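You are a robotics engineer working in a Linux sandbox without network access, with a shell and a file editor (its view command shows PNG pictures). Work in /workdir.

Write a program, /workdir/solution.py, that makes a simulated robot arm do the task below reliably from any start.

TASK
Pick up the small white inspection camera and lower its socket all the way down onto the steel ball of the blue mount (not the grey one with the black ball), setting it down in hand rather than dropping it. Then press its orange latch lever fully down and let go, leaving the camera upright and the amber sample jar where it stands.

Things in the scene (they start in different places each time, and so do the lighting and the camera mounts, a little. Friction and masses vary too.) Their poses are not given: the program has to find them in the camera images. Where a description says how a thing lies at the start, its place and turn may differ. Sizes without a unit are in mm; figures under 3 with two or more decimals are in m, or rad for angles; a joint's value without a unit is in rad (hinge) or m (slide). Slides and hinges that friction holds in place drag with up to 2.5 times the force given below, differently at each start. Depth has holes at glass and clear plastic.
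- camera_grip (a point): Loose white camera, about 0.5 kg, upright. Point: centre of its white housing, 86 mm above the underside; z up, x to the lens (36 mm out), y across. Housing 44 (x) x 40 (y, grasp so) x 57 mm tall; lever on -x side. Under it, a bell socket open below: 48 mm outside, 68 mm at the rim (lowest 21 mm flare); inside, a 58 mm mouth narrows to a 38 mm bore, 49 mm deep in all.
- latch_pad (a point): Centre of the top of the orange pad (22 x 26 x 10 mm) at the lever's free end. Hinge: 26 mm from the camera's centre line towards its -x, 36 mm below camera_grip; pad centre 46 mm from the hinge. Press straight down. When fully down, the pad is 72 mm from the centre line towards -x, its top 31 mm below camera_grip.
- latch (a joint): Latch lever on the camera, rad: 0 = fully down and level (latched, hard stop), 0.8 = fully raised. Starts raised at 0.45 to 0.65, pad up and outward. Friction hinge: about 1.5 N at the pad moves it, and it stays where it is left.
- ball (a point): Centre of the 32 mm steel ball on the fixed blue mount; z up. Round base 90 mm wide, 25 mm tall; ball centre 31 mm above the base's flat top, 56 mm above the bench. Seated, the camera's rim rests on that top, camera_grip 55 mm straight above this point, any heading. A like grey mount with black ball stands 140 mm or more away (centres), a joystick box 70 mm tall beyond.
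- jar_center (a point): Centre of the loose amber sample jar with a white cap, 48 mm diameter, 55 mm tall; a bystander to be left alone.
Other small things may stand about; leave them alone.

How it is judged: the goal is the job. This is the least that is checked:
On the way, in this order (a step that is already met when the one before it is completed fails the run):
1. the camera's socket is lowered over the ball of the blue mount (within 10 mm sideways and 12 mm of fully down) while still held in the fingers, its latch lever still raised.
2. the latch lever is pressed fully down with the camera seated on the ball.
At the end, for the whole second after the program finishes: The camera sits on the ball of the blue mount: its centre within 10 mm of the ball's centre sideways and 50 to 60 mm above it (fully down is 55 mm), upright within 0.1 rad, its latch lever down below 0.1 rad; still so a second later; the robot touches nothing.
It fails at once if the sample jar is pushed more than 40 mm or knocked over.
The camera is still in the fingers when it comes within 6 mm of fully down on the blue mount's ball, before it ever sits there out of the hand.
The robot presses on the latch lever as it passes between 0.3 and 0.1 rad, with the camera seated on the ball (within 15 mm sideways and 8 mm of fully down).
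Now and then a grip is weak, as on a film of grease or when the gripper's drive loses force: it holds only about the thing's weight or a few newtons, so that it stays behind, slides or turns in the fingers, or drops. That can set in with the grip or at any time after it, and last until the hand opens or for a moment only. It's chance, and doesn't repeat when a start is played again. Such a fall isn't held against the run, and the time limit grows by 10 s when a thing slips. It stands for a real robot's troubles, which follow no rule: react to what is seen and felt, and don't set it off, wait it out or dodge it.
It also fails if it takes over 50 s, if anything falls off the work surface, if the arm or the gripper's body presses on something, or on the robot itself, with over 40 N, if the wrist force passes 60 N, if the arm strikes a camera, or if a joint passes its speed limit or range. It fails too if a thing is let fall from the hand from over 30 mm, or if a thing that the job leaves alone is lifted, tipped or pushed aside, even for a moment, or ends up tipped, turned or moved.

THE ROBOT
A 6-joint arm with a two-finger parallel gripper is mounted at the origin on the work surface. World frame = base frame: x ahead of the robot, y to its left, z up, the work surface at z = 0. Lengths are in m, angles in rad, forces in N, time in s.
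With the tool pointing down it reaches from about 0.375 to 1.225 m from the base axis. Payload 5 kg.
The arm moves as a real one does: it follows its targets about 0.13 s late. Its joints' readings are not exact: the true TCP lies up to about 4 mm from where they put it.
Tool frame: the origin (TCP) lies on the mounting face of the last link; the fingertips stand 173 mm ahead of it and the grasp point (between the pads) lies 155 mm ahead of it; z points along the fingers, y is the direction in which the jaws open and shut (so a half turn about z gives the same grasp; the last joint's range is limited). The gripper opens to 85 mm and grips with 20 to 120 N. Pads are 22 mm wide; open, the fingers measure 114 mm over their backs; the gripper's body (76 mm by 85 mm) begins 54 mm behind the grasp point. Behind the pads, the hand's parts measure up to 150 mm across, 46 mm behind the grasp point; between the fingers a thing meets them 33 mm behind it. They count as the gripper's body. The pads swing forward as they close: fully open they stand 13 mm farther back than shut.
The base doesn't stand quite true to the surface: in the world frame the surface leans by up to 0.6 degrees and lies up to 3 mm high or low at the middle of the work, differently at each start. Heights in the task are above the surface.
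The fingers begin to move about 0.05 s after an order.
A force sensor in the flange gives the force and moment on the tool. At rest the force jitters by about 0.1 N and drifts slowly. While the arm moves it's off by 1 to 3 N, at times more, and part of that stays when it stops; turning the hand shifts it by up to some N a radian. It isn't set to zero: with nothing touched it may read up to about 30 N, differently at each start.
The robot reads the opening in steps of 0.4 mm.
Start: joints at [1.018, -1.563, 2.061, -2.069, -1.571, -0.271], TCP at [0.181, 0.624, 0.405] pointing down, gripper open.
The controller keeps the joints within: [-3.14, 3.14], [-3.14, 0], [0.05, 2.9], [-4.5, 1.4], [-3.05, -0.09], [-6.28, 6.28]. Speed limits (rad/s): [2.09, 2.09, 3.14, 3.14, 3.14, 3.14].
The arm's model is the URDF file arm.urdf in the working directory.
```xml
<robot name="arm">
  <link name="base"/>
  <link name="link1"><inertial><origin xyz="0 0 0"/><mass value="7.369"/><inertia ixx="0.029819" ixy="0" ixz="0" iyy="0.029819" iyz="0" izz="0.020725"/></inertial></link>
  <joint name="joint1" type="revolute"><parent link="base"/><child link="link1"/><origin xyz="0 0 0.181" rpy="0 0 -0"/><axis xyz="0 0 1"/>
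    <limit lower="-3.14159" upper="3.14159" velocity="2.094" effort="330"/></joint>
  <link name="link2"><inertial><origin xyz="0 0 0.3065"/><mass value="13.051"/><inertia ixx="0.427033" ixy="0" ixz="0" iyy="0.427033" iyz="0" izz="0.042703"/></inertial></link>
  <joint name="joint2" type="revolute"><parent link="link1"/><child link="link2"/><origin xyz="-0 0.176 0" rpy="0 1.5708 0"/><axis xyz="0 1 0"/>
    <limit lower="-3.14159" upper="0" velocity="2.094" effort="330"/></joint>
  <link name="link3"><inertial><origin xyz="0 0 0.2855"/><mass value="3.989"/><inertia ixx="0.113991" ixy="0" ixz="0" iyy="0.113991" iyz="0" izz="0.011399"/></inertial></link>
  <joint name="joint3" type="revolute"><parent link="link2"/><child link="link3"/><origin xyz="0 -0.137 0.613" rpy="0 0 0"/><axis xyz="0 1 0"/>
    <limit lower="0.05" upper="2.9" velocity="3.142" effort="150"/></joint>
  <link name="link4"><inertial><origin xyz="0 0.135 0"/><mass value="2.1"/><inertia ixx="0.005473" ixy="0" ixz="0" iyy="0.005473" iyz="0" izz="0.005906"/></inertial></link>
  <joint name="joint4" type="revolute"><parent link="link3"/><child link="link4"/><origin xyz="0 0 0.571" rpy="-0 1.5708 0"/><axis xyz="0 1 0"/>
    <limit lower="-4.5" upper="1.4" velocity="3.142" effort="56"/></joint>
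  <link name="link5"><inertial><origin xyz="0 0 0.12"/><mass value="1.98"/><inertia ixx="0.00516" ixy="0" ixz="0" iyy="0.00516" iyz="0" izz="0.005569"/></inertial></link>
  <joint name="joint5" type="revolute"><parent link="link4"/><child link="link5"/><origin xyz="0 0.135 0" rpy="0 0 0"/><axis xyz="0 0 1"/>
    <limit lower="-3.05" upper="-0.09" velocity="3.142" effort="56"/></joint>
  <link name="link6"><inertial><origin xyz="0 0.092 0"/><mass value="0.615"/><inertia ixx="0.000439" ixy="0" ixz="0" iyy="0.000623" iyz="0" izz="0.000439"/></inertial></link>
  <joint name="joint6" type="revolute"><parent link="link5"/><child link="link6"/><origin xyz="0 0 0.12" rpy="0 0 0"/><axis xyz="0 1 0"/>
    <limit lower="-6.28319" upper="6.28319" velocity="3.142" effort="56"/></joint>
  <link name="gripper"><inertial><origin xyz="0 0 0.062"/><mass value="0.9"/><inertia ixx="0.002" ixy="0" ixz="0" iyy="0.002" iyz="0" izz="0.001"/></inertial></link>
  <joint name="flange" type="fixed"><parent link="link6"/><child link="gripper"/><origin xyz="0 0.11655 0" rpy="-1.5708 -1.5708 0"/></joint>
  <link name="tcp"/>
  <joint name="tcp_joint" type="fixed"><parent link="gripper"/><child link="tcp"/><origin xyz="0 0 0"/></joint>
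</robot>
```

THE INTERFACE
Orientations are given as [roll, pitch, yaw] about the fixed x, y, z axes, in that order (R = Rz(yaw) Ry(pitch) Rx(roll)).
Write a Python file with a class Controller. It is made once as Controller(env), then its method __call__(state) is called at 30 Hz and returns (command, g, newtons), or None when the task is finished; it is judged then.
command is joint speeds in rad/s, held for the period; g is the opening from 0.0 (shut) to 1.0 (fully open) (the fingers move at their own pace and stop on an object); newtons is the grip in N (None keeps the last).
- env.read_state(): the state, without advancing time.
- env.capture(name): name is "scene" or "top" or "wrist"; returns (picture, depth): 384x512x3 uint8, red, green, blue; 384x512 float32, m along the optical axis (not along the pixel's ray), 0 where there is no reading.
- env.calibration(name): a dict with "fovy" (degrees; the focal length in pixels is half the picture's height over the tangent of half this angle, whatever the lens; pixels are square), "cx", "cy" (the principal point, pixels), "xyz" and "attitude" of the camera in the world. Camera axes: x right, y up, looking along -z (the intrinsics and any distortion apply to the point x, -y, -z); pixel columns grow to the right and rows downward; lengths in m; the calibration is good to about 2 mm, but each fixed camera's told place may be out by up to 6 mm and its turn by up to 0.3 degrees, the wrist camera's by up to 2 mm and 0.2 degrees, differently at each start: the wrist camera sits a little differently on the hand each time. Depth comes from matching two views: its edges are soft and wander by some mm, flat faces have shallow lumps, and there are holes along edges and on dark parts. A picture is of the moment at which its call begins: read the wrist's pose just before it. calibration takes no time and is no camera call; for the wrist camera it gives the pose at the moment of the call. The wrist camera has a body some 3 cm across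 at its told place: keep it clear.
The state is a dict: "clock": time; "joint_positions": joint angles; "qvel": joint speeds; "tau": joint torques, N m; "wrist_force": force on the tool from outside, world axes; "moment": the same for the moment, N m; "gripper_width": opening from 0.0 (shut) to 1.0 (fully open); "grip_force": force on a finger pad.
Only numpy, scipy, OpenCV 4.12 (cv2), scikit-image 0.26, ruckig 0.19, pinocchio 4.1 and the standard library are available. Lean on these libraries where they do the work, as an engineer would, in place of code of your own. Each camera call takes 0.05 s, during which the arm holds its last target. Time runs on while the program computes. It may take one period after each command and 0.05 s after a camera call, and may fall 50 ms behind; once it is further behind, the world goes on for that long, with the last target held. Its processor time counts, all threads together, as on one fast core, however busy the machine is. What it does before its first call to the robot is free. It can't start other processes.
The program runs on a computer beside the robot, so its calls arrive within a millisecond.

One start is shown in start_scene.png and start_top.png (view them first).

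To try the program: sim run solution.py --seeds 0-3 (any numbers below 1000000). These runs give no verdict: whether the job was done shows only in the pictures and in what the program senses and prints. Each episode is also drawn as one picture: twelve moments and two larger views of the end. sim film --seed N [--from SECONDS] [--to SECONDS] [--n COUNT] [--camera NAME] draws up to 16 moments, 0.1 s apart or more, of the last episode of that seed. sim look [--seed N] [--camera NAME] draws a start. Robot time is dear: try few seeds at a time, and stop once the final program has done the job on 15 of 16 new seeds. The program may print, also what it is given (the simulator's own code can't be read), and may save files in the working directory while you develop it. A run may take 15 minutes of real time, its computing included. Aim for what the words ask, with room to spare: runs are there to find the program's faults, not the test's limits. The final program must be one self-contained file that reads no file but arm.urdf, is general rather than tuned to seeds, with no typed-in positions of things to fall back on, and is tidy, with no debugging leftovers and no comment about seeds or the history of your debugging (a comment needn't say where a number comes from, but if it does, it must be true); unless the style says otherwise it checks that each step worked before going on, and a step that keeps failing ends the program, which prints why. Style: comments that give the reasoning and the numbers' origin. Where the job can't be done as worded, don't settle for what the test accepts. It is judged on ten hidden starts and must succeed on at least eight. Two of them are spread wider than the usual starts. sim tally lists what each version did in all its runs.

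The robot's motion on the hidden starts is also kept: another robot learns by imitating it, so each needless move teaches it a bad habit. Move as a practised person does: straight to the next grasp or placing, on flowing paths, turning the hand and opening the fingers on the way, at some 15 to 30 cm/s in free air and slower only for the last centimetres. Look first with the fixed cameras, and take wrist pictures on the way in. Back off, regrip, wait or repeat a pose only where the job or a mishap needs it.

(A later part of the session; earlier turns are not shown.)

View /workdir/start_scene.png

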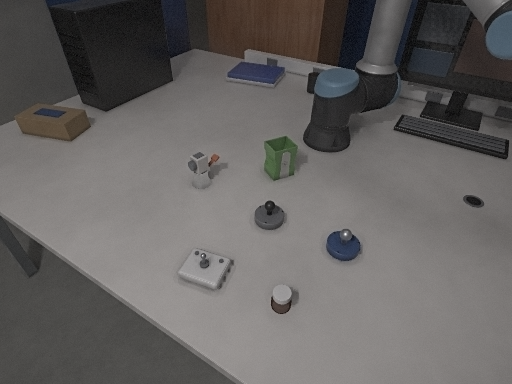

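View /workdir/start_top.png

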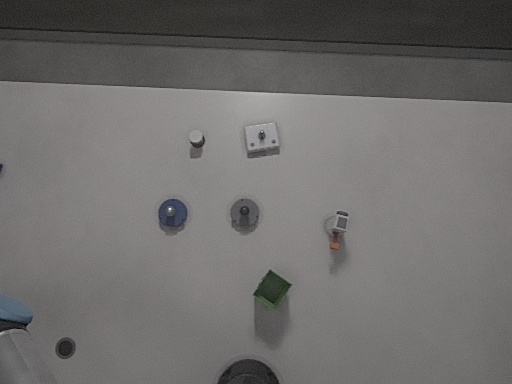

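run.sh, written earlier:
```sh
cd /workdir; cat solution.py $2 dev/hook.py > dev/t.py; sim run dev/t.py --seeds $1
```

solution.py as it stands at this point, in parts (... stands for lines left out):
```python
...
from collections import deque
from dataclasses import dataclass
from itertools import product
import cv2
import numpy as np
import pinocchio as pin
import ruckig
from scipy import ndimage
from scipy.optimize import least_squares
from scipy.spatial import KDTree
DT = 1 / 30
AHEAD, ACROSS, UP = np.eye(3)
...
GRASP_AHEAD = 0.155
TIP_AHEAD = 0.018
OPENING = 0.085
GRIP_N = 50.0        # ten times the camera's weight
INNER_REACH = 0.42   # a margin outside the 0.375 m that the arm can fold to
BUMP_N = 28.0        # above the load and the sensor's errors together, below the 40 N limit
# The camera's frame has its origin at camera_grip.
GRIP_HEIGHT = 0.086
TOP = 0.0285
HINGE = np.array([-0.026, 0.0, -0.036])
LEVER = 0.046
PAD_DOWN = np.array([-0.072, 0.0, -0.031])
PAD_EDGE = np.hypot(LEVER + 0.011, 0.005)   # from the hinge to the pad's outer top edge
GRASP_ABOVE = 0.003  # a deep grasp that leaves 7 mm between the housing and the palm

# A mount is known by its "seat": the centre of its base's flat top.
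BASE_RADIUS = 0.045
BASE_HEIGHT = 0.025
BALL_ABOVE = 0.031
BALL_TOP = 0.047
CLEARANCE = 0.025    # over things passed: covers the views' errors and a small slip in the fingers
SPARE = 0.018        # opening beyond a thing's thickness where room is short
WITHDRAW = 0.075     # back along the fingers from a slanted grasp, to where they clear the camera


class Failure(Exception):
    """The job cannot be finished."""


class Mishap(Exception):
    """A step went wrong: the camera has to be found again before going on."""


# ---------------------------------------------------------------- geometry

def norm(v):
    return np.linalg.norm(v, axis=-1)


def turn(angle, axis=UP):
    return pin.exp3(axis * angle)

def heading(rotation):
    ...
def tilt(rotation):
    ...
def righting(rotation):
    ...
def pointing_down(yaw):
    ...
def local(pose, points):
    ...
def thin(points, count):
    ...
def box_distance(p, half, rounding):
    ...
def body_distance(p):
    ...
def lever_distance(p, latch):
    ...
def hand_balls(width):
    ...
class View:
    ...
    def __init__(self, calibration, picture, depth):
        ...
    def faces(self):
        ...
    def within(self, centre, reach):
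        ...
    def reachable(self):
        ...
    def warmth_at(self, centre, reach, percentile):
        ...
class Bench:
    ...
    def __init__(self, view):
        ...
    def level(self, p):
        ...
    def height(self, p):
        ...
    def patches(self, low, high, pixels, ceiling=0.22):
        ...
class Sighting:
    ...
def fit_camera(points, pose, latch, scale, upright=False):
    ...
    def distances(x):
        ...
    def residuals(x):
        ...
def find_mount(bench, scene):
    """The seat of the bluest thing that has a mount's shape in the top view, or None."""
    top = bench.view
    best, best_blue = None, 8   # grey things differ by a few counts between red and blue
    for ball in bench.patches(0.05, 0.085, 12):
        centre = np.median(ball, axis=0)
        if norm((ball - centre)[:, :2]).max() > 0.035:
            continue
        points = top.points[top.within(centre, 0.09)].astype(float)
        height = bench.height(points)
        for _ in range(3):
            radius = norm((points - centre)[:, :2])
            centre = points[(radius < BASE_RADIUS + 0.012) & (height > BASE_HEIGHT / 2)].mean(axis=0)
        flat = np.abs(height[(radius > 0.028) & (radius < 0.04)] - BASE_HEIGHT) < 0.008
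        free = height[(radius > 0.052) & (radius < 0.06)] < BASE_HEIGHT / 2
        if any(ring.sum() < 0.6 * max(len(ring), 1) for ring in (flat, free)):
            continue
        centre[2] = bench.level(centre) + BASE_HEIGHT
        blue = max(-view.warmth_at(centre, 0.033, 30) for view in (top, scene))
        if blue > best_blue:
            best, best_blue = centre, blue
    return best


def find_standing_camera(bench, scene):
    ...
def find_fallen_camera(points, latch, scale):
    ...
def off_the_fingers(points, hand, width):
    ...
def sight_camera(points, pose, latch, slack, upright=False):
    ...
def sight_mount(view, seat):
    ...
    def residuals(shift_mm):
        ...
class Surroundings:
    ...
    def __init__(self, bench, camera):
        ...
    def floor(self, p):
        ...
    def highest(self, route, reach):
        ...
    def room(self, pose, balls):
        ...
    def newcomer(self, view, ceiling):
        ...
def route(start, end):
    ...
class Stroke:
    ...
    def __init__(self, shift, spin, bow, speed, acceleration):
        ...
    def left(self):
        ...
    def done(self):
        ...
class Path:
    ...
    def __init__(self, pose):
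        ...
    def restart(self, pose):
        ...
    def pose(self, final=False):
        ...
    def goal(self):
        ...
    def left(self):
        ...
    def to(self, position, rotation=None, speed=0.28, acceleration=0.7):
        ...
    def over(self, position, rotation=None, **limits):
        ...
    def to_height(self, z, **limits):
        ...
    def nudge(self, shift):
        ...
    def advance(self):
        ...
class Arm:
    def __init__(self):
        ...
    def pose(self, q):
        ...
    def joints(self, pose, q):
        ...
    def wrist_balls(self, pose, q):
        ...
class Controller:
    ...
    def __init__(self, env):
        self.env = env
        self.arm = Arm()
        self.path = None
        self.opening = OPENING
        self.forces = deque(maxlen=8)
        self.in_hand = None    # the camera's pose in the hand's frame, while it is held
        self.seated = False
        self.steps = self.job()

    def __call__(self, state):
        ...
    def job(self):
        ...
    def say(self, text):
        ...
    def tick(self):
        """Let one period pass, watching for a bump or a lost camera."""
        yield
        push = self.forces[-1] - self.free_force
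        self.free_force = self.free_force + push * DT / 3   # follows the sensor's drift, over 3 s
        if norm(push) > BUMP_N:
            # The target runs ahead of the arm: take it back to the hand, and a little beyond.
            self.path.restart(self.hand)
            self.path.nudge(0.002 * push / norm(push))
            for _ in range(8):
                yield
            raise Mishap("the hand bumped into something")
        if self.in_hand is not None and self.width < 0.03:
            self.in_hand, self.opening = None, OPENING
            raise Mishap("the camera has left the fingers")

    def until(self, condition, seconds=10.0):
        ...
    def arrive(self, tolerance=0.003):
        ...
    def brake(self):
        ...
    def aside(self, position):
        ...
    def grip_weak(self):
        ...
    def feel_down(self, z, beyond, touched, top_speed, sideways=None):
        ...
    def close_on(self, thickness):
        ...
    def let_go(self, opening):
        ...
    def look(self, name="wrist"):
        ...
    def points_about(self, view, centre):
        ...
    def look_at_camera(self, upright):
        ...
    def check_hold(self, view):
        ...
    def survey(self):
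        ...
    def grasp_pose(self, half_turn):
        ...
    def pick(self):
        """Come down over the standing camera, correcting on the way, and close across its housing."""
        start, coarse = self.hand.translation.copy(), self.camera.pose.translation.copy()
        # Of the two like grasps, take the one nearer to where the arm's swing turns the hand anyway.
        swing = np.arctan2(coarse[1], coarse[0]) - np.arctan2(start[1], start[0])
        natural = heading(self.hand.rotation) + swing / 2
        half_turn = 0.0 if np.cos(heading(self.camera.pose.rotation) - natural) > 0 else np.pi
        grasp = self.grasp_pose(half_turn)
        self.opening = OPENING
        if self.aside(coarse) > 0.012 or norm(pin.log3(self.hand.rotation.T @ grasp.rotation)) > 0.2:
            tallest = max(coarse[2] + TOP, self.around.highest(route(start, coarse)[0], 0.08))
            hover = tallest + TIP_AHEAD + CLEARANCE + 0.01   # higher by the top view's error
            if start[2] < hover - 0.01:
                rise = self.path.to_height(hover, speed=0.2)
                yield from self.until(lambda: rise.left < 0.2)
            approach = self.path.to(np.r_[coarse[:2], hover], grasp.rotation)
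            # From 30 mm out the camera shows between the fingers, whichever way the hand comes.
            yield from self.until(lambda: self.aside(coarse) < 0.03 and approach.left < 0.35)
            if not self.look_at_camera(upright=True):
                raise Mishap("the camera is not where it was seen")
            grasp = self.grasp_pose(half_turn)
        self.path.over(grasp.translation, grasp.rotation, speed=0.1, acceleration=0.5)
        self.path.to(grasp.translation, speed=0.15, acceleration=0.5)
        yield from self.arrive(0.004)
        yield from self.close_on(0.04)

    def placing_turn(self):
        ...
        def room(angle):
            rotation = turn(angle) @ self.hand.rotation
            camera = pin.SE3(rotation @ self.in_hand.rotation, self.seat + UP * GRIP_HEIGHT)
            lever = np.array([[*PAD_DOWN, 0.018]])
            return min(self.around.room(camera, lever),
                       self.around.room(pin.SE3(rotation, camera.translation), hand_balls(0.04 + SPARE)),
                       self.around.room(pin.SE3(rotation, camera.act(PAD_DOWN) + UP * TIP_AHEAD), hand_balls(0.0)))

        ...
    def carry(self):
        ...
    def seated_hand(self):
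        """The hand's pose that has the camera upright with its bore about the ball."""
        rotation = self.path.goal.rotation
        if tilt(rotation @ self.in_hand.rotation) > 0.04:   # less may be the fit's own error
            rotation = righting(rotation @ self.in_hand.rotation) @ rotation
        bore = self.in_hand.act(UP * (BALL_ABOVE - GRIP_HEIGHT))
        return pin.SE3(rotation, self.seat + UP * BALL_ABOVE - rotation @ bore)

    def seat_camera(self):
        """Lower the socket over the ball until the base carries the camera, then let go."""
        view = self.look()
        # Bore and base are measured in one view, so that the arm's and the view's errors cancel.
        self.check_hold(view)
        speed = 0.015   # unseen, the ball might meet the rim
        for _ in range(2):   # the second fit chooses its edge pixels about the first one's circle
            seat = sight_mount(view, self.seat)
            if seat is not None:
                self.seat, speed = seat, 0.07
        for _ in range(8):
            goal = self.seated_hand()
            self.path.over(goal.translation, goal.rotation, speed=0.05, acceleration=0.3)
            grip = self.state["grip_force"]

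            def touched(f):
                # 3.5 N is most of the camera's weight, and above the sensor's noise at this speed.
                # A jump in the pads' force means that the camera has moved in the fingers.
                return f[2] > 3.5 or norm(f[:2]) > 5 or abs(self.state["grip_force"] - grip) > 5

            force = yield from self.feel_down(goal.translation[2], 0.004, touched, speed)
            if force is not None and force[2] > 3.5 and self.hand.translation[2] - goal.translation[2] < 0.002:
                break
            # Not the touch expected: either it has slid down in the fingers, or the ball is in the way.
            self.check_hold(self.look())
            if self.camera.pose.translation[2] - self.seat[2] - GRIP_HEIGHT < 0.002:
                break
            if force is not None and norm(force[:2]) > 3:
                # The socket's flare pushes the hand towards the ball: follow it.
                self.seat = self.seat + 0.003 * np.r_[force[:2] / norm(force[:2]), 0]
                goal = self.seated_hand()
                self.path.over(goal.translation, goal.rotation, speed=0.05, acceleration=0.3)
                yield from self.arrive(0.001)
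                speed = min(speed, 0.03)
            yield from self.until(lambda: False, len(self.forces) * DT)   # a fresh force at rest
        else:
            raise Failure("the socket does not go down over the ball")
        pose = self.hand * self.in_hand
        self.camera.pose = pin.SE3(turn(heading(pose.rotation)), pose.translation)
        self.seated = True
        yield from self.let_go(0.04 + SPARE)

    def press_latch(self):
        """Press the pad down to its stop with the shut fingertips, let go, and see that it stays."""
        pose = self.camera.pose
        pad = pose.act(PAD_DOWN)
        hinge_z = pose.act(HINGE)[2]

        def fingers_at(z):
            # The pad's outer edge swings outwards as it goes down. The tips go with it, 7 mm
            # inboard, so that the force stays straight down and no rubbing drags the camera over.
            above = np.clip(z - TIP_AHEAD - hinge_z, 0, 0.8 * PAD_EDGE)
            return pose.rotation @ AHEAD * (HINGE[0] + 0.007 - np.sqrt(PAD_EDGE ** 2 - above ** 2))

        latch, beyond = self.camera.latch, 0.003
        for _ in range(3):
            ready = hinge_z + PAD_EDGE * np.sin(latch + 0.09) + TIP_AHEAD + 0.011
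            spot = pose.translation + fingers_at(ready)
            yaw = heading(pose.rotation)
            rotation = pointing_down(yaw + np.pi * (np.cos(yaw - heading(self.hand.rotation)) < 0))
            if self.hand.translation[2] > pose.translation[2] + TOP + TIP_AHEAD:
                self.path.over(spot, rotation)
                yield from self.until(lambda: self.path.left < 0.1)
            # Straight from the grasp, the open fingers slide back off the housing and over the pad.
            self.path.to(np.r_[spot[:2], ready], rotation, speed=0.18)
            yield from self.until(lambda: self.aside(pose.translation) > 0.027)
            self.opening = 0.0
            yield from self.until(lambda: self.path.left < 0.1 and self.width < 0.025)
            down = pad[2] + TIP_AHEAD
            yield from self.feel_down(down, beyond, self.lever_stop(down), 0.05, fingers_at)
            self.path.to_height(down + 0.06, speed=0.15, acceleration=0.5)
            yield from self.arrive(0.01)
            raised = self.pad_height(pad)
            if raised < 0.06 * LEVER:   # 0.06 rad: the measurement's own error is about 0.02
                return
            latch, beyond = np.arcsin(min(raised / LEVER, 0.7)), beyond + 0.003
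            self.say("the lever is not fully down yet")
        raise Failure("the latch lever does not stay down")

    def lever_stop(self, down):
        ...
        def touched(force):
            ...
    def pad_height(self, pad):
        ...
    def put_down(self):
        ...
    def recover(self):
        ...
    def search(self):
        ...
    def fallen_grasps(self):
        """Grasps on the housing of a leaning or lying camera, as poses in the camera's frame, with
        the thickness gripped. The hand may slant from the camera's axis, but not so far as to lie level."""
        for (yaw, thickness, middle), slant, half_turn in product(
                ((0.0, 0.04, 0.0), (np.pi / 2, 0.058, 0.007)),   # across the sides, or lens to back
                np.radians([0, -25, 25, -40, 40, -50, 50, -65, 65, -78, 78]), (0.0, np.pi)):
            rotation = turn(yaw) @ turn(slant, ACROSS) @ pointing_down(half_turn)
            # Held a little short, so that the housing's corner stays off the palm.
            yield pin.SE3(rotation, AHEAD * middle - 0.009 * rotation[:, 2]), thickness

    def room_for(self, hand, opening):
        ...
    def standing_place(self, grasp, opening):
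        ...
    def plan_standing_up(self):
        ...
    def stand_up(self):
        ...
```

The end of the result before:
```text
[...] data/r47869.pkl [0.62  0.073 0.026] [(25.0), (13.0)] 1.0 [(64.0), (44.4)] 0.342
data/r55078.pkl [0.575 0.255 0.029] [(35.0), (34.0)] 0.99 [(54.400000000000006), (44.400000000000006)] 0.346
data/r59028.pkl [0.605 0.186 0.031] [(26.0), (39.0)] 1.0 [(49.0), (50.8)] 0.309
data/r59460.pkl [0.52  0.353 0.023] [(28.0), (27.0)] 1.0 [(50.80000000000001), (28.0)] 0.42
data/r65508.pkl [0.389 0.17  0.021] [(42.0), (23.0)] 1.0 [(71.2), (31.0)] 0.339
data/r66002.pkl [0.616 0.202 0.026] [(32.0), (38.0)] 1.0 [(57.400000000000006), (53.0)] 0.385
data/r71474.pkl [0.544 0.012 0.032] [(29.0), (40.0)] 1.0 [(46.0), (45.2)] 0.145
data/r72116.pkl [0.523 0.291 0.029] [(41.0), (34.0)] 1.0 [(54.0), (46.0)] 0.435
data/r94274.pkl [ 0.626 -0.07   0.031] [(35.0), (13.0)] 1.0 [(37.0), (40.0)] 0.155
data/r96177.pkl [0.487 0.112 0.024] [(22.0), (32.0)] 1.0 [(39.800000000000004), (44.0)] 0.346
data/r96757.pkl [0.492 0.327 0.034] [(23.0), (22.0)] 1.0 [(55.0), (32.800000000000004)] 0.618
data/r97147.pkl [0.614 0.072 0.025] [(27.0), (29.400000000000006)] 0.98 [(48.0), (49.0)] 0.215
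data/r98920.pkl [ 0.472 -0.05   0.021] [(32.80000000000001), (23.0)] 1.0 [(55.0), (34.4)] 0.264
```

```bash
cd /workdir; cat > dev/ed.py <<'E'
exec(open('dev/e.py').read())
rep('''found again before going on."""
''','''found again before going on."""


class Bump(Mishap):
    """The hand met more force than any step calls for, and has stopped."""
''')
rep('raise Mishap("the hand bumped','raise Bump("the hand bumped')
between("    def seat_camera(","    def press_latch(",'''    def lower_socket(self, speed):
        """One try at lowering the camera onto the base. Returns whether it is fully down."""
        goal, grip = self.seated_hand(), self.state["grip_force"]

        def touched(f):
            # 3.5 N is most of the camera's weight, and above the sensor's noise at this speed.
            # A jump in the pads' force means that the camera has moved in the fingers.
            return f[2] > 3.5 or norm(f[:2]) > 5 or abs(self.state["grip_force"] - grip) > 5

        self.path.over(goal.translation, goal.rotation, speed=0.05, acceleration=0.3)
        force = yield from self.feel_down(goal.translation[2], 0.004, touched, speed)
        if force is not None and force[2] > 3.5 and self.hand.translation[2] - goal.translation[2] < 0.002:
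            return True
        # Not the touch expected: either it has slid down in the fingers, or the ball is in the way.
        self.check_hold(self.look())
        if self.camera.pose.translation[2] - self.seat[2] - GRIP_HEIGHT < 0.002:
            return True
        if force is not None and norm(force[:2]) > 3:
            # The socket's flare pushes the hand towards the ball: follow it by the bore's play.
            self.seat = self.seat + 0.003 * np.r_[force[:2] / norm(force[:2]), 0]
            goal = self.seated_hand()
            self.path.over(goal.translation, goal.rotation, speed=0.05, acceleration=0.3)
            yield from self.arrive(0.001)
        yield from self.until(lambda: False, len(self.forces) * DT)   # a fresh force at rest
        return False

    def seat_camera(self):
        """Lower the socket over the ball until the base carries the camera, then let go."""
        view = self.look()
        # Bore and base are measured in one view, so that the arm's and the view's errors cancel.
        self.check_hold(view)
        speed = 0.015   # if the base is not seen, the rim might meet the ball
        seat = sight_mount(view, self.seat)
        if seat is not None:
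            self.seat, speed = seat, 0.055
        for _ in range(8):
            try:
                if (yield from self.lower_socket(speed)):
                    break
            except Bump:   # letting go here would drop the camera onto the mount
                self.say("the socket met the ball")
            speed = min(speed, 0.03)
        else:
            raise Failure("the socket does not go down over the ball")
        pose = self.hand * self.in_hand
        self.camera.pose = pin.SE3(turn(heading(pose.rotation)), pose.translation)
        self.seated = True
        yield from self.let_go(0.04 + SPARE)

''')
rep("best, best_blue = None, 8 ","best, best_blue = None, 10 ")
rep("GRASP_ABOVE = 0.003 ","HOUSING_WIDTH = 0.040\nGRASP_ABOVE = 0.003 ")
s=s.replace("0.04 + SPARE","HOUSING_WIDTH + SPARE").replace("close_on(0.04)","close_on(HOUSING_WIDTH)").replace("((0.0, 0.04, 0.0), (np.pi / 2, 0.058, 0.007)),   #","((0.0, HOUSING_WIDTH, 0.0), (np.pi / 2, 0.058, 0.007)),   #")
rep("""        self.seated = False
        self.steps""","""        self.seated = False
        self.seat = self.camera = self.around = None   # what the views have shown so far
        self.steps""")
rep("0.06 rad: the measurement's own error is about 0.02","0.06 rad; the view is good to about a millimetre, 0.02 rad")
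save()
E
python dev/ed.py; sed -i 's/_n\[0\]==2/_n[0]==1/' dev/jam.py; sh dev/run.sh 22,24 dev/jam.py; sed -n '/^class Controller/,$p' solution.py
```

```text
seed 22: ran (15.65 s)
  peaks (forces smoothed over 0.04 s; joint_speed as a share of its limit): {'wrist_N': 22.71, 'joint_speed': 0.33}
  printed:
      3.5 s    sight True [ 0.497 -0.154  0.086] corr [ 1.8  1.5 -2.9] tilt 0.00 latch 0.48 sup 0.99
      5.4 s    hold [0.4 1.1 3.3] slid 0.0 tilt 0.006 latch 0.48 sup 0.99 g 51
      7.3 s    hold [0.5 1.2 3.3] slid 0.0 tilt 0.006 latch 0.49 sup 0.98 g 51
               mount [0.604 0.093 0.025] [ 1.1  2.  -0.7]
    INJECT [-0.3 -8.   0. ]
      8.1 s    felt [1.8 8.5 8.1] gap 24.7
      8.1 s    hold [0.4 0.6 3.3] slid -0.0 tilt 0.008 latch 0.49 sup 0.99 g 52
      8.4 s  the socket met the ball
      8.7 s    felt [-0.1  3.3  4.1] gap 19.5
      8.7 s    hold [0.4 0.5 3.4] slid 0.1 tilt 0.007 latch 0.49 sup 0.99 g 53
      9.8 s    felt [1.6 5.2 1.5] gap 9.6
      9.8 s    hold [0.4 1.1 3.4] slid -0.0 tilt 0.003 latch 0.49 sup 0.99 g 52
     11.2 s    felt [-2.   1.   9.2] gap -0.0
     13.4 s    felt [0.3 0.2 4.3] gap 0.7
     14.3 s    pad -0.2
     14.3 s  done: the camera is seated and latched
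    tag 38130
seed 24: ran (15.87 s)
  peaks (forces smoothed over 0.04 s; joint_speed as a share of its limit): {'wrist_N': 12.4, 'joint_speed': 0.3}
  printed:
      3.6 s    sight True [ 0.602 -0.16   0.086] corr [ 6.4 -6.5  5.4] tilt 0.00 latch 0.53 sup 1.00
      5.5 s    hold [ 0.  -0.9  3.3] slid 0.0 tilt 0.008 latch 0.53 sup 1.00 g 51
      8.0 s    hold [-0.  -0.9  3.3] slid -0.0 tilt 0.007 latch 0.53 sup 1.00 g 51
               mount [0.561 0.27  0.03 ] [ 0.5  1.2 -1.8]
    INJECT [ 7.7 -2.   0. ]
      8.9 s    felt [-7.7  2.7  6.9] gap 21.8
      8.9 s    hold [-0.2 -0.8  3.2] slid -0.1 tilt 0.008 latch 0.53 sup 1.00 g 52
      9.9 s    felt [-6.6  1.5  3.6] gap 14.5
      9.9 s    hold [-0.1 -1.1  3.2] slid 0.0 tilt 0.016 latch 0.53 sup 1.00 g 52
     11.3 s    felt [-1.9 -0.9  8.1] gap 0.4
     13.6 s    felt [-2.1 -0.   8.2] gap 0.2
     14.5 s    pad -1.4
     14.5 s  done: the camera is seated and latched
    tag 87718
seed 22 drawn, picture: /workdir/pics/film_40_22.png
seed 24 drawn, picture: /workdir/pics/film_40_24.png
2 run
class Controller:
    """Each step of the job is a generator that yields once per control period."""

    def __init__(self, env):
        self.env = env
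        self.arm = Arm()
        self.path = None
        self.opening = OPENING
        self.forces = deque(maxlen=8)
        self.in_hand = None    # the camera's pose in the hand's frame, while it is held
        self.seated = False
        self.seat = self.camera = self.around = None   # what the views have shown so far
        self.steps = self.job()

    def __call__(self, state):
        self.state = state
        self.hand = self.arm.pose(np.asarray(state["joint_positions"]))
        self.width = state["gripper_width"] * OPENING
        self.forces.append(np.asarray(state["wrist_force"]))
        if self.path is None:
            self.path = Path(self.hand)
            self.target = np.array(state["joint_positions"])
            self.free_force = self.forces[0]
        try:
            next(self.steps)
        except StopIteration:
            return None
        except Failure as reason:
            self.say(f"giving up: {reason}")
            return None
        self.path.advance()
        speeds = (self.arm.joints(self.path.pose(), self.target) - self.target) / DT
        speeds /= max(1.0, np.max(np.abs(speeds) / (0.7 * self.arm.model.velocityLimit)))
        self.target = self.target + speeds * DT
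        return speeds, self.opening / OPENING, GRIP_N

    def job(self):
        self.survey()
        mishap = None
        for _ in range(7):
            try:
                if mishap:
                    yield from self.recover()
                if not self.seated:
                    if tilt(self.camera.pose.rotation) > 0.15:
                        yield from self.stand_up()
                    yield from self.pick()
                    yield from self.carry()
                    yield from self.seat_camera()
                yield from self.press_latch()
                self.say("done: the camera is seated and latched")
                return
            except Mishap as error:
                mishap = str(error)
                self.say(mishap)
        yield from self.brake()
        raise Failure(f"seven tries went wrong, the last because {mishap}")

    # Small helpers.

    def say(self, text):
        print(f"{self.state['clock']:5.1f} s  {text}")

    def tick(self):
        """Let one period pass, watching for a bump or a lost camera."""
        yield
        push = self.forces[-1] - self.free_force
        self.free_force = self.free_force + push * DT / 3   # follows the sensor's drift, over 3 s
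        if norm(push) > BUMP_N:
            # The target runs ahead of the arm: take it back to the hand, and a little beyond.
            self.path.restart(self.hand)
            self.path.nudge(0.002 * push / norm(push))
            for _ in range(8):
                yield
            raise Bump("the hand bumped into something")
        if self.in_hand is not None and self.width < 0.03:
            self.in_hand, self.opening = None, OPENING
            raise Mishap("the camera has left the fingers")

    def until(self, condition, seconds=10.0):
        for _ in range(round(seconds / DT)):
            if condition():
                return True
            yield from self.tick()
        return False

    def arrive(self, tolerance=0.003):
        yield from self.until(lambda: self.path.left == 0)
        yield from self.until(lambda: norm(self.hand.translation - self.path.goal.translation) < tolerance, 0.5)

    def brake(self):
        while self.path.left > 0 and self.path.pace > 0.2:
            self.path.pace -= 1 / 6
            yield
        self.path.restart(self.path.pose())

    def aside(self, position):
        return norm((self.hand.translation - position)[:2])

    def grip_weak(self):
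        return self.state["grip_force"] < 0.6 * GRIP_N

    def feel_down(self, z, beyond, touched, top_speed, sideways=None):
        """Lower the hand towards the height z where a contact is due, and up to `beyond` past it.
        Returns the contact force once `touched` accepts it, or None. The arm is stiff and follows
        0.13 s late, so the last millimetres go at 10 mm/s. `sideways(z)` bends the way down."""
        rest, speed = np.mean(self.forces, axis=0), 0.0
        while self.hand.translation[2] > z - beyond:
            force = self.forces[-1] - rest
            if touched(force):
                self.path.restart(self.hand)
                return force
            level = self.path.pose().translation[2]
            speed = min(speed + 0.4 * DT, np.clip(4 * (level - z), 0.01, top_speed))
            self.path.nudge(-UP * speed * DT)
            if sideways:
                self.path.nudge(sideways(level - speed * DT) - sideways(level))
            yield from self.tick()
        self.path.restart(self.hand)
        return None

    def close_on(self, thickness):
        self.opening = 0.0
        # No watch for bumps here: the arm is still, and the pads land with a jolt.
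        for _ in range(round(0.8 / DT)):
            yield
            if self.state["grip_force"] > 0.8 * GRIP_N:
                break
        if abs(self.width - thickness) > 0.006:
            raise Mishap("the fingers did not close on the housing")
        if self.grip_weak():
            raise Mishap("the grip is weak")
        self.in_hand = self.hand.actInv(self.camera.pose)

    def let_go(self, opening):
        held = self.width
        self.in_hand, self.opening = None, opening
        yield from self.until(lambda: self.width > min(held + 0.008, opening - 0.002), 1.0)

    # Looking.

    def look(self, name="wrist"):
        self.hand = self.arm.pose(np.asarray(self.env.read_state()["joint_positions"]))
        calibration = self.env.calibration(name)
        return View(calibration, *self.env.capture(name))

    def points_about(self, view, centre):
        """A wrist view's points near a place, without the fingers and the bench."""
        points = view.points[view.within(centre, 0.1) & view.faces()]
        points = thin(points[points[:, 2] > self.around.floor(centre) + 0.012], 6000).astype(float)
        return off_the_fingers(points, self.hand, self.width)

    def look_at_camera(self, upright):
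        """Refine the loose camera's pose with a wrist view. Returns whether it was there."""
        pose = self.camera.pose
        if upright:
            pose = pin.SE3(turn(heading(pose.rotation)), pose.translation)
        seen = sight_camera(self.points_about(self.look(), pose.translation), pose, self.camera.latch, 0.02, upright)
        if seen is None:
            return False
        if self.camera is self.first_sighting:
            # The top view's error is much the same for all that it shows.
            self.around.error = seen.pose.translation - pose.translation
            self.seat = self.seat + self.around.error
        self.camera = seen
        return True

    def check_hold(self, view):
        """Measure how the camera sits in the fingers. Returns how far it has slid out."""
        pose = self.hand * self.in_hand
        points = self.points_about(view, pose.translation)
        # It may have slid farther than a fit can follow, so its roof's height is found first.
        p = local(pose, points)
        roof = p[(np.abs(p[:, 0]) < 0.012) & (np.abs(p[:, 1]) < 0.012), 2]
        if len(roof) and np.sum(np.abs(roof - np.median(roof)) < 0.003) > 50:
            pose = pose * pin.SE3(np.eye(3), UP * (np.median(roof) - TOP))
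        seen = sight_camera(points, pose, self.camera.latch, 0.012)
        if seen is None:
            raise Mishap("the camera has turned in the fingers")
        in_hand = self.hand.actInv(seen.pose)
        slid = in_hand.translation[2] - self.in_hand.translation[2]
        self.in_hand, self.camera = in_hand, seen
        return slid

    def survey(self):
        for _ in range(3):
            bench, scene = Bench(self.look("top")), self.look("scene")
            self.seat, self.camera = find_mount(bench, scene), find_standing_camera(bench, scene)
            if self.seat is not None and self.camera is not None:
                self.around = Surroundings(bench, self.camera)
                self.first_sighting, self.first_hand = self.camera, self.hand.copy()
                return
        raise Failure(f"the {'blue mount' if self.seat is None else 'camera'} is not to be seen")

    # The steps.

    def grasp_pose(self, half_turn):
        pose = self.camera.pose
        return pin.SE3(pointing_down(heading(pose.rotation) + half_turn), pose.act(UP * GRASP_ABOVE))

    def pick(self):
        """Come down over the standing camera, correcting on the way, and close across its housing."""
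        start, coarse = self.hand.translation.copy(), self.camera.pose.translation.copy()
        # Of the two like grasps, take the one nearer to where the arm's swing turns the hand anyway.
        swing = np.arctan2(coarse[1], coarse[0]) - np.arctan2(start[1], start[0])
        natural = heading(self.hand.rotation) + swing / 2
        half_turn = 0.0 if np.cos(heading(self.camera.pose.rotation) - natural) > 0 else np.pi
        grasp = self.grasp_pose(half_turn)
        self.opening = OPENING
        if self.aside(coarse) > 0.012 or norm(pin.log3(self.hand.rotation.T @ grasp.rotation)) > 0.2:
            tallest = max(coarse[2] + TOP, self.around.highest(route(start, coarse)[0], 0.08))
            hover = tallest + TIP_AHEAD + CLEARANCE + 0.01   # higher by the top view's error
            if start[2] < hover - 0.01:
                rise = self.path.to_height(hover, speed=0.2)
                yield from self.until(lambda: rise.left < 0.2)
            approach = self.path.to(np.r_[coarse[:2], hover], grasp.rotation)
            # From 30 mm out the camera shows between the fingers, whichever way the hand comes.
            yield from self.until(lambda: self.aside(coarse) < 0.03 and approach.left < 0.35)
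            if not self.look_at_camera(upright=True):
                raise Mishap("the camera is not where it was seen")
            grasp = self.grasp_pose(half_turn)
        self.path.over(grasp.translation, grasp.rotation, speed=0.1, acceleration=0.5)
        self.path.to(grasp.translation, speed=0.15, acceleration=0.5)
        yield from self.arrive(0.004)
        yield from self.close_on(HOUSING_WIDTH)

    def placing_turn(self):
        """The least turn from the hand's present heading that leaves room at the mount for the
        lever and for the hand, both when it lets go and when it presses."""
        def room(angle):
            rotation = turn(angle) @ self.hand.rotation
            camera = pin.SE3(rotation @ self.in_hand.rotation, self.seat + UP * GRIP_HEIGHT)
            lever = np.array([[*PAD_DOWN, 0.018]])
            return min(self.around.room(camera, lever),
                       self.around.room(pin.SE3(rotation, camera.translation), hand_balls(HOUSING_WIDTH + SPARE)),
                       self.around.room(pin.SE3(rotation, camera.act(PAD_DOWN) + UP * TIP_AHEAD), hand_balls(0.0)))

        angles = sorted(np.linspace(-np.pi, np.pi, 17)[1:], key=abs)
        return next((angle for angle in angles if room(angle) > 0.012), 0.0)

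    def carry(self):
        """Lift the camera just clear of what lies on the way and bring it over the ball."""
        start = self.hand.translation.copy()
        rotation = turn(self.placing_turn()) @ self.path.goal.rotation
        way = route(start, self.seat)[0]
        # The rim sweeps a narrow lane; the lever, over 40 mm higher, and the hand sweep a wide one.
        rim = max(self.around.highest(way, 0.05), self.around.highest(way, 0.1) - 0.04) + CLEARANCE
        lift = self.path.to_height(rim + GRIP_HEIGHT + GRASP_ABOVE, speed=0.2, acceleration=0.6)
        # A sound grip gives by well under a millimetre. A weak one is best renewed while still low.
        yield from self.until(lambda: self.hand.translation[2] > start[2] + 0.015 or self.grip_weak())
        slid = self.grip_weak() or self.check_hold(self.look()) > 0.0025
        yield from self.until(lambda: slid or lift.left < 0.35 or self.grip_weak())
        if slid or self.grip_weak():
            raise Mishap("the camera slips in the fingers")
        above = self.seat - rotation @ self.in_hand.translation
        travel = self.path.over(above, rotation, speed=0.25, acceleration=0.6)
        yield from self.until(lambda: travel.left < 0.2)
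        self.path.to_height(above[2] + BALL_TOP + GRIP_HEIGHT + 0.008, speed=0.1, acceleration=0.3)
        yield from self.until(lambda: self.aside(above) < 0.005)

    def seated_hand(self):
        """The hand's pose that has the camera upright with its bore about the ball."""
        rotation = self.path.goal.rotation
        if tilt(rotation @ self.in_hand.rotation) > 0.04:   # less may be the fit's own error
            rotation = righting(rotation @ self.in_hand.rotation) @ rotation
        bore = self.in_hand.act(UP * (BALL_ABOVE - GRIP_HEIGHT))
        return pin.SE3(rotation, self.seat + UP * BALL_ABOVE - rotation @ bore)

    def lower_socket(self, speed):
        """One try at lowering the camera onto the base. Returns whether it is fully down."""
        goal, grip = self.seated_hand(), self.state["grip_force"]

        def touched(f):
            # 3.5 N is most of the camera's weight, and above the sensor's noise at this speed.
            # A jump in the pads' force means that the camera has moved in the fingers.
            return f[2] > 3.5 or norm(f[:2]) > 5 or abs(self.state["grip_force"] - grip) > 5

        self.path.over(goal.translation, goal.rotation, speed=0.05, acceleration=0.3)
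        force = yield from self.feel_down(goal.translation[2], 0.004, touched, speed)
        if force is not None and force[2] > 3.5 and self.hand.translation[2] - goal.translation[2] < 0.002:
            return True
        # Not the touch expected: either it has slid down in the fingers, or the ball is in the way.
        self.check_hold(self.look())
        if self.camera.pose.translation[2] - self.seat[2] - GRIP_HEIGHT < 0.002:
            return True
        if force is not None and norm(force[:2]) > 3:
            # The socket's flare pushes the hand towards the ball: follow it by the bore's play.
            self.seat = self.seat + 0.003 * np.r_[force[:2] / norm(force[:2]), 0]
            goal = self.seated_hand()
            self.path.over(goal.translation, goal.rotation, speed=0.05, acceleration=0.3)
            yield from self.arrive(0.001)
        yield from self.until(lambda: False, len(self.forces) * DT)   # a fresh force at rest
        return False

    def seat_camera(self):
        """Lower the socket over the ball until the base carries the camera, then let go."""
        view = self.look()
        # Bore and base are measured in one view, so that the arm's and the view's errors cancel.
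        self.check_hold(view)
        speed = 0.015   # if the base is not seen, the rim might meet the ball
        seat = sight_mount(view, self.seat)
        if seat is not None:
            self.seat, speed = seat, 0.055
        for _ in range(8):
            try:
                if (yield from self.lower_socket(speed)):
                    break
            except Bump:   # letting go here would drop the camera onto the mount
                self.say("the socket met the ball")
            speed = min(speed, 0.03)
        else:
            raise Failure("the socket does not go down over the ball")
        pose = self.hand * self.in_hand
        self.camera.pose = pin.SE3(turn(heading(pose.rotation)), pose.translation)
        self.seated = True
        yield from self.let_go(HOUSING_WIDTH + SPARE)

    def press_latch(self):
        """Press the pad down to its stop with the shut fingertips, let go, and see that it stays."""
        pose = self.camera.pose
        pad = pose.act(PAD_DOWN)
        hinge_z = pose.act(HINGE)[2]

        def fingers_at(z):
            # The pad's outer edge swings outwards as it goes down. The tips go with it, 7 mm
            # inboard, so that the force stays straight down and no rubbing drags the camera over.
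            above = np.clip(z - TIP_AHEAD - hinge_z, 0, 0.8 * PAD_EDGE)
            return pose.rotation @ AHEAD * (HINGE[0] + 0.007 - np.sqrt(PAD_EDGE ** 2 - above ** 2))

        latch, beyond = self.camera.latch, 0.003
        for _ in range(3):
            ready = hinge_z + PAD_EDGE * np.sin(latch + 0.09) + TIP_AHEAD + 0.011
            spot = pose.translation + fingers_at(ready)
            yaw = heading(pose.rotation)
            rotation = pointing_down(yaw + np.pi * (np.cos(yaw - heading(self.hand.rotation)) < 0))
            if self.hand.translation[2] > pose.translation[2] + TOP + TIP_AHEAD:
                self.path.over(spot, rotation)
                yield from self.until(lambda: self.path.left < 0.1)
            # Straight from the grasp, the open fingers slide back off the housing and over the pad.
            self.path.to(np.r_[spot[:2], ready], rotation, speed=0.18)
            yield from self.until(lambda: self.aside(pose.translation) > 0.027)
            self.opening = 0.0
            yield from self.until(lambda: self.path.left < 0.1 and self.width < 0.025)
            down = pad[2] + TIP_AHEAD
            yield from self.feel_down(down, beyond, self.lever_stop(down), 0.05, fingers_at)
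            self.path.to_height(down + 0.06, speed=0.15, acceleration=0.5)
            yield from self.arrive(0.01)
            raised = self.pad_height(pad)
            if raised < 0.06 * LEVER:   # 0.06 rad; the view is good to about a millimetre, 0.02 rad
                return
            latch, beyond = np.arcsin(min(raised / LEVER, 0.7)), beyond + 0.003
            self.say("the lever is not fully down yet")
        raise Failure("the latch lever does not stay down")

    def lever_stop(self, down):
        """A test on the force that tells the lever's stop, due at the hand's height `down`: a rise
        over the hinge's drag just before. Pushing on would only rock the camera on its rim."""
        drag = deque([0.0], maxlen=4)

        def touched(force):
            if self.hand.translation[2] > down + 0.0025:
                drag.append(force[2])
                return force[2] > 15   # four times the most that the hinge drags with
            return force[2] > np.mean(drag) + 2.5

        return touched

    def pad_height(self, pad):
        """How far the pad's top stands above its latched place. It can only be at that place
        while the camera sits upright on the mount."""
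        points = self.points_about(self.look(), pad)
        points = points[(norm((points - pad)[:, :2]) < 0.009) & (np.abs(points[:, 2] - pad[2] - 0.016) < 0.021)]
        if len(points) < 15:
            raise Mishap("the latch pad is not where it should be")
        return np.median(points[:, 2]) - pad[2]

    # After a mishap.

    def put_down(self):
        """Lower the held camera until something carries it; slowly, as that may come early."""
        pose = self.hand * self.in_hand
        drop = pose.translation[2] - GRIP_HEIGHT - self.around.floor(pose.translation)
        yield from self.feel_down(self.hand.translation[2] - drop, 0.007, lambda f: f[2] > 3.5, 0.025)
        self.camera.pose = self.hand * self.in_hand

    def recover(self):
        """Get the camera safely out of the fingers and find out where it is."""
        yield from self.brake()
        yield from self.arrive(0.002)
        if self.in_hand is not None:
            yield from self.put_down()
        yield from self.let_go(OPENING)
        yield from self.until(lambda: self.width > OPENING - 0.005, 1.0)
        if not self.look_at_camera(upright=False):
            yield from self.search()
        pose = self.camera.pose
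        self.seated &= norm(pose.translation - self.seat - UP * GRIP_HEIGHT) < 0.008 and tilt(pose.rotation) < 0.1
        if not self.seated and self.camera.latch < 0.15:
            raise Failure("the latch lever was knocked down before the camera was seated")

    def search(self):
        """Look for a fallen camera from above the spot, and failing that with the arm out of the way."""
        clear = self.around.floor(self.hand.translation) + 0.25   # fingers well above a camera on a mount
        back = self.hand.translation - 0.05 * self.hand.rotation[:, 2]
        if back[2] < clear:
            self.path.to(back, speed=0.15)
            yield from self.until(lambda: self.path.left < 0.25)
        self.path.to(np.r_[back[:2], clear], pointing_down(heading(self.hand.rotation)), speed=0.2)
        for names in (("wrist", "scene", "top"), ("top", "scene")):
            yield from self.arrive()
            for name in names:
                points = self.around.newcomer(self.look(name), ceiling=0.19)
                # The scale follows the depth's noise, which is some 3 mm in the fixed views.
                least, scale = (300, 0.0015) if name == "wrist" else (150, 0.003)
                seen = find_fallen_camera(points, self.camera.latch, scale) if len(points) > least else None
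                if seen:
                    self.camera = seen
                    return
            self.path.to(self.first_hand.translation, self.first_hand.rotation)
        raise Failure("the camera is not to be found")

    def fallen_grasps(self):
        """Grasps on the housing of a leaning or lying camera, as poses in the camera's frame, with
        the thickness gripped. The hand may slant from the camera's axis, but not so far as to lie level."""
        for (yaw, thickness, middle), slant, half_turn in product(
                ((0.0, HOUSING_WIDTH, 0.0), (np.pi / 2, 0.058, 0.007)),   # across the sides, or lens to back
                np.radians([0, -25, 25, -40, 40, -50, 50, -65, 65, -78, 78]), (0.0, np.pi)):
            rotation = turn(yaw) @ turn(slant, ACROSS) @ pointing_down(half_turn)
            # Held a little short, so that the housing's corner stays off the palm.
            yield pin.SE3(rotation, AHEAD * middle - 0.009 * rotation[:, 2]), thickness

    def room_for(self, hand, opening):
        """The room about the hand and the wrist at a slanted pose; none if that is out of reach."""
        wrist = self.arm.wrist_balls(hand, self.target)
        if wrist is None:
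            return -np.inf
        return min(self.around.room(hand, hand_balls(opening)), self.around.room(pin.SE3.Identity(), wrist))

    def standing_place(self, grasp, opening):
        """The hand's pose for standing the camera on the nearest free spot towards its first
        place, with room to withdraw afterwards; or None."""
        pose = self.camera.pose
        body = np.array([[0, 0, -0.03, 0.04], [*PAD_DOWN, 0.02]])
        spots = route(pose.translation, self.first_sighting.pose.translation)[0][::4]
        for spot, yaw in product(spots, (0, 0.8, -0.8, 1.6, -1.6)):
            standing = pin.SE3(turn(yaw) @ righting(pose.rotation) @ pose.rotation,
                               np.r_[spot[:2], self.around.floor(spot) + GRIP_HEIGHT])
            hand = standing * grasp
            withdrawn = pin.SE3(hand.rotation, hand.act(-WITHDRAW * UP))
            if self.around.room(standing, body) > 0.012 and all(
                    self.room_for(p, opening) > 0.012 for p in (hand, withdrawn)):
                return hand
        return None

    def plan_standing_up(self):
        """The best grasp on a fallen camera, the thickness gripped, and the hand's pose for standing
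        it down. The turn is shared between the hand's slants before and after, as room allows."""
        options = []
        for grasp, thickness in self.fallen_grasps():
            hand = self.camera.pose * grasp
            slant_before, slant_after = np.pi - tilt(hand.rotation), np.pi - tilt(grasp.rotation)
            room = self.room_for(hand, thickness + SPARE) if slant_before < 1.1 else -np.inf
            if room > 0:
                turning = norm(pin.log3(self.hand.rotation.T @ hand.rotation))
                cost = max(slant_before, slant_after) + 0.1 * turning - 100 * min(room, 0.007)
                options.append((cost, grasp, thickness))
        for _, grasp, thickness in sorted(options, key=lambda option: option[0]):
            place = self.standing_place(grasp, thickness + SPARE)
            if place is not None:
                return grasp, thickness, place
        raise Failure("the fallen camera lies where the hand has no room to stand it up")

    def stand_up(self):
        """Take a fallen camera at a slant, turn it upright, stand it down and withdraw."""
        grasp, thickness, place = self.plan_standing_up()
        hand = self.camera.pose * grasp
        before = hand.act(-WITHDRAW * UP)
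        high = max(before[2], self.around.highest(route(self.hand.translation, before)[0], 0.12) + 0.07)
        self.opening = thickness + SPARE
        self.path.to(np.r_[before[:2], high], hand.rotation)
        yield from self.until(lambda: self.path.left < 0.3)
        self.path.to(before, speed=0.15)
        yield from self.arrive()
        if not self.look_at_camera(upright=False):
            raise Mishap("the fallen camera is not where it was seen")
        hand = self.camera.pose * grasp
        self.path.to(hand.translation, hand.rotation, speed=0.08, acceleration=0.4)
        yield from self.arrive()
        yield from self.close_on(thickness)

        # High enough for the socket to swing down below the fingers.
        high = self.around.highest(route(hand.translation, place.translation)[0], 0.1) + GRIP_HEIGHT + 2 * CLEARANCE
        lift = self.path.to_height(high, speed=0.2, acceleration=0.6)
        yield from self.until(lambda: lift.left < 0.3)
        self.path.over(place.translation, place.rotation, speed=0.2, acceleration=0.5)
        yield from self.arrive()
        self.check_hold(self.look())
        rotation = righting(self.camera.pose.rotation) @ self.hand.rotation
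        self.path.to(place.translation + UP * 0.02, rotation, speed=0.15, acceleration=0.5)
        yield from self.arrive()
        yield from self.put_down()
        yield from self.let_go(thickness + SPARE)
        self.path.to(self.hand.act(-WITHDRAW * UP), speed=0.15)
        yield from self.until(lambda: self.path.left < 0.1)
```

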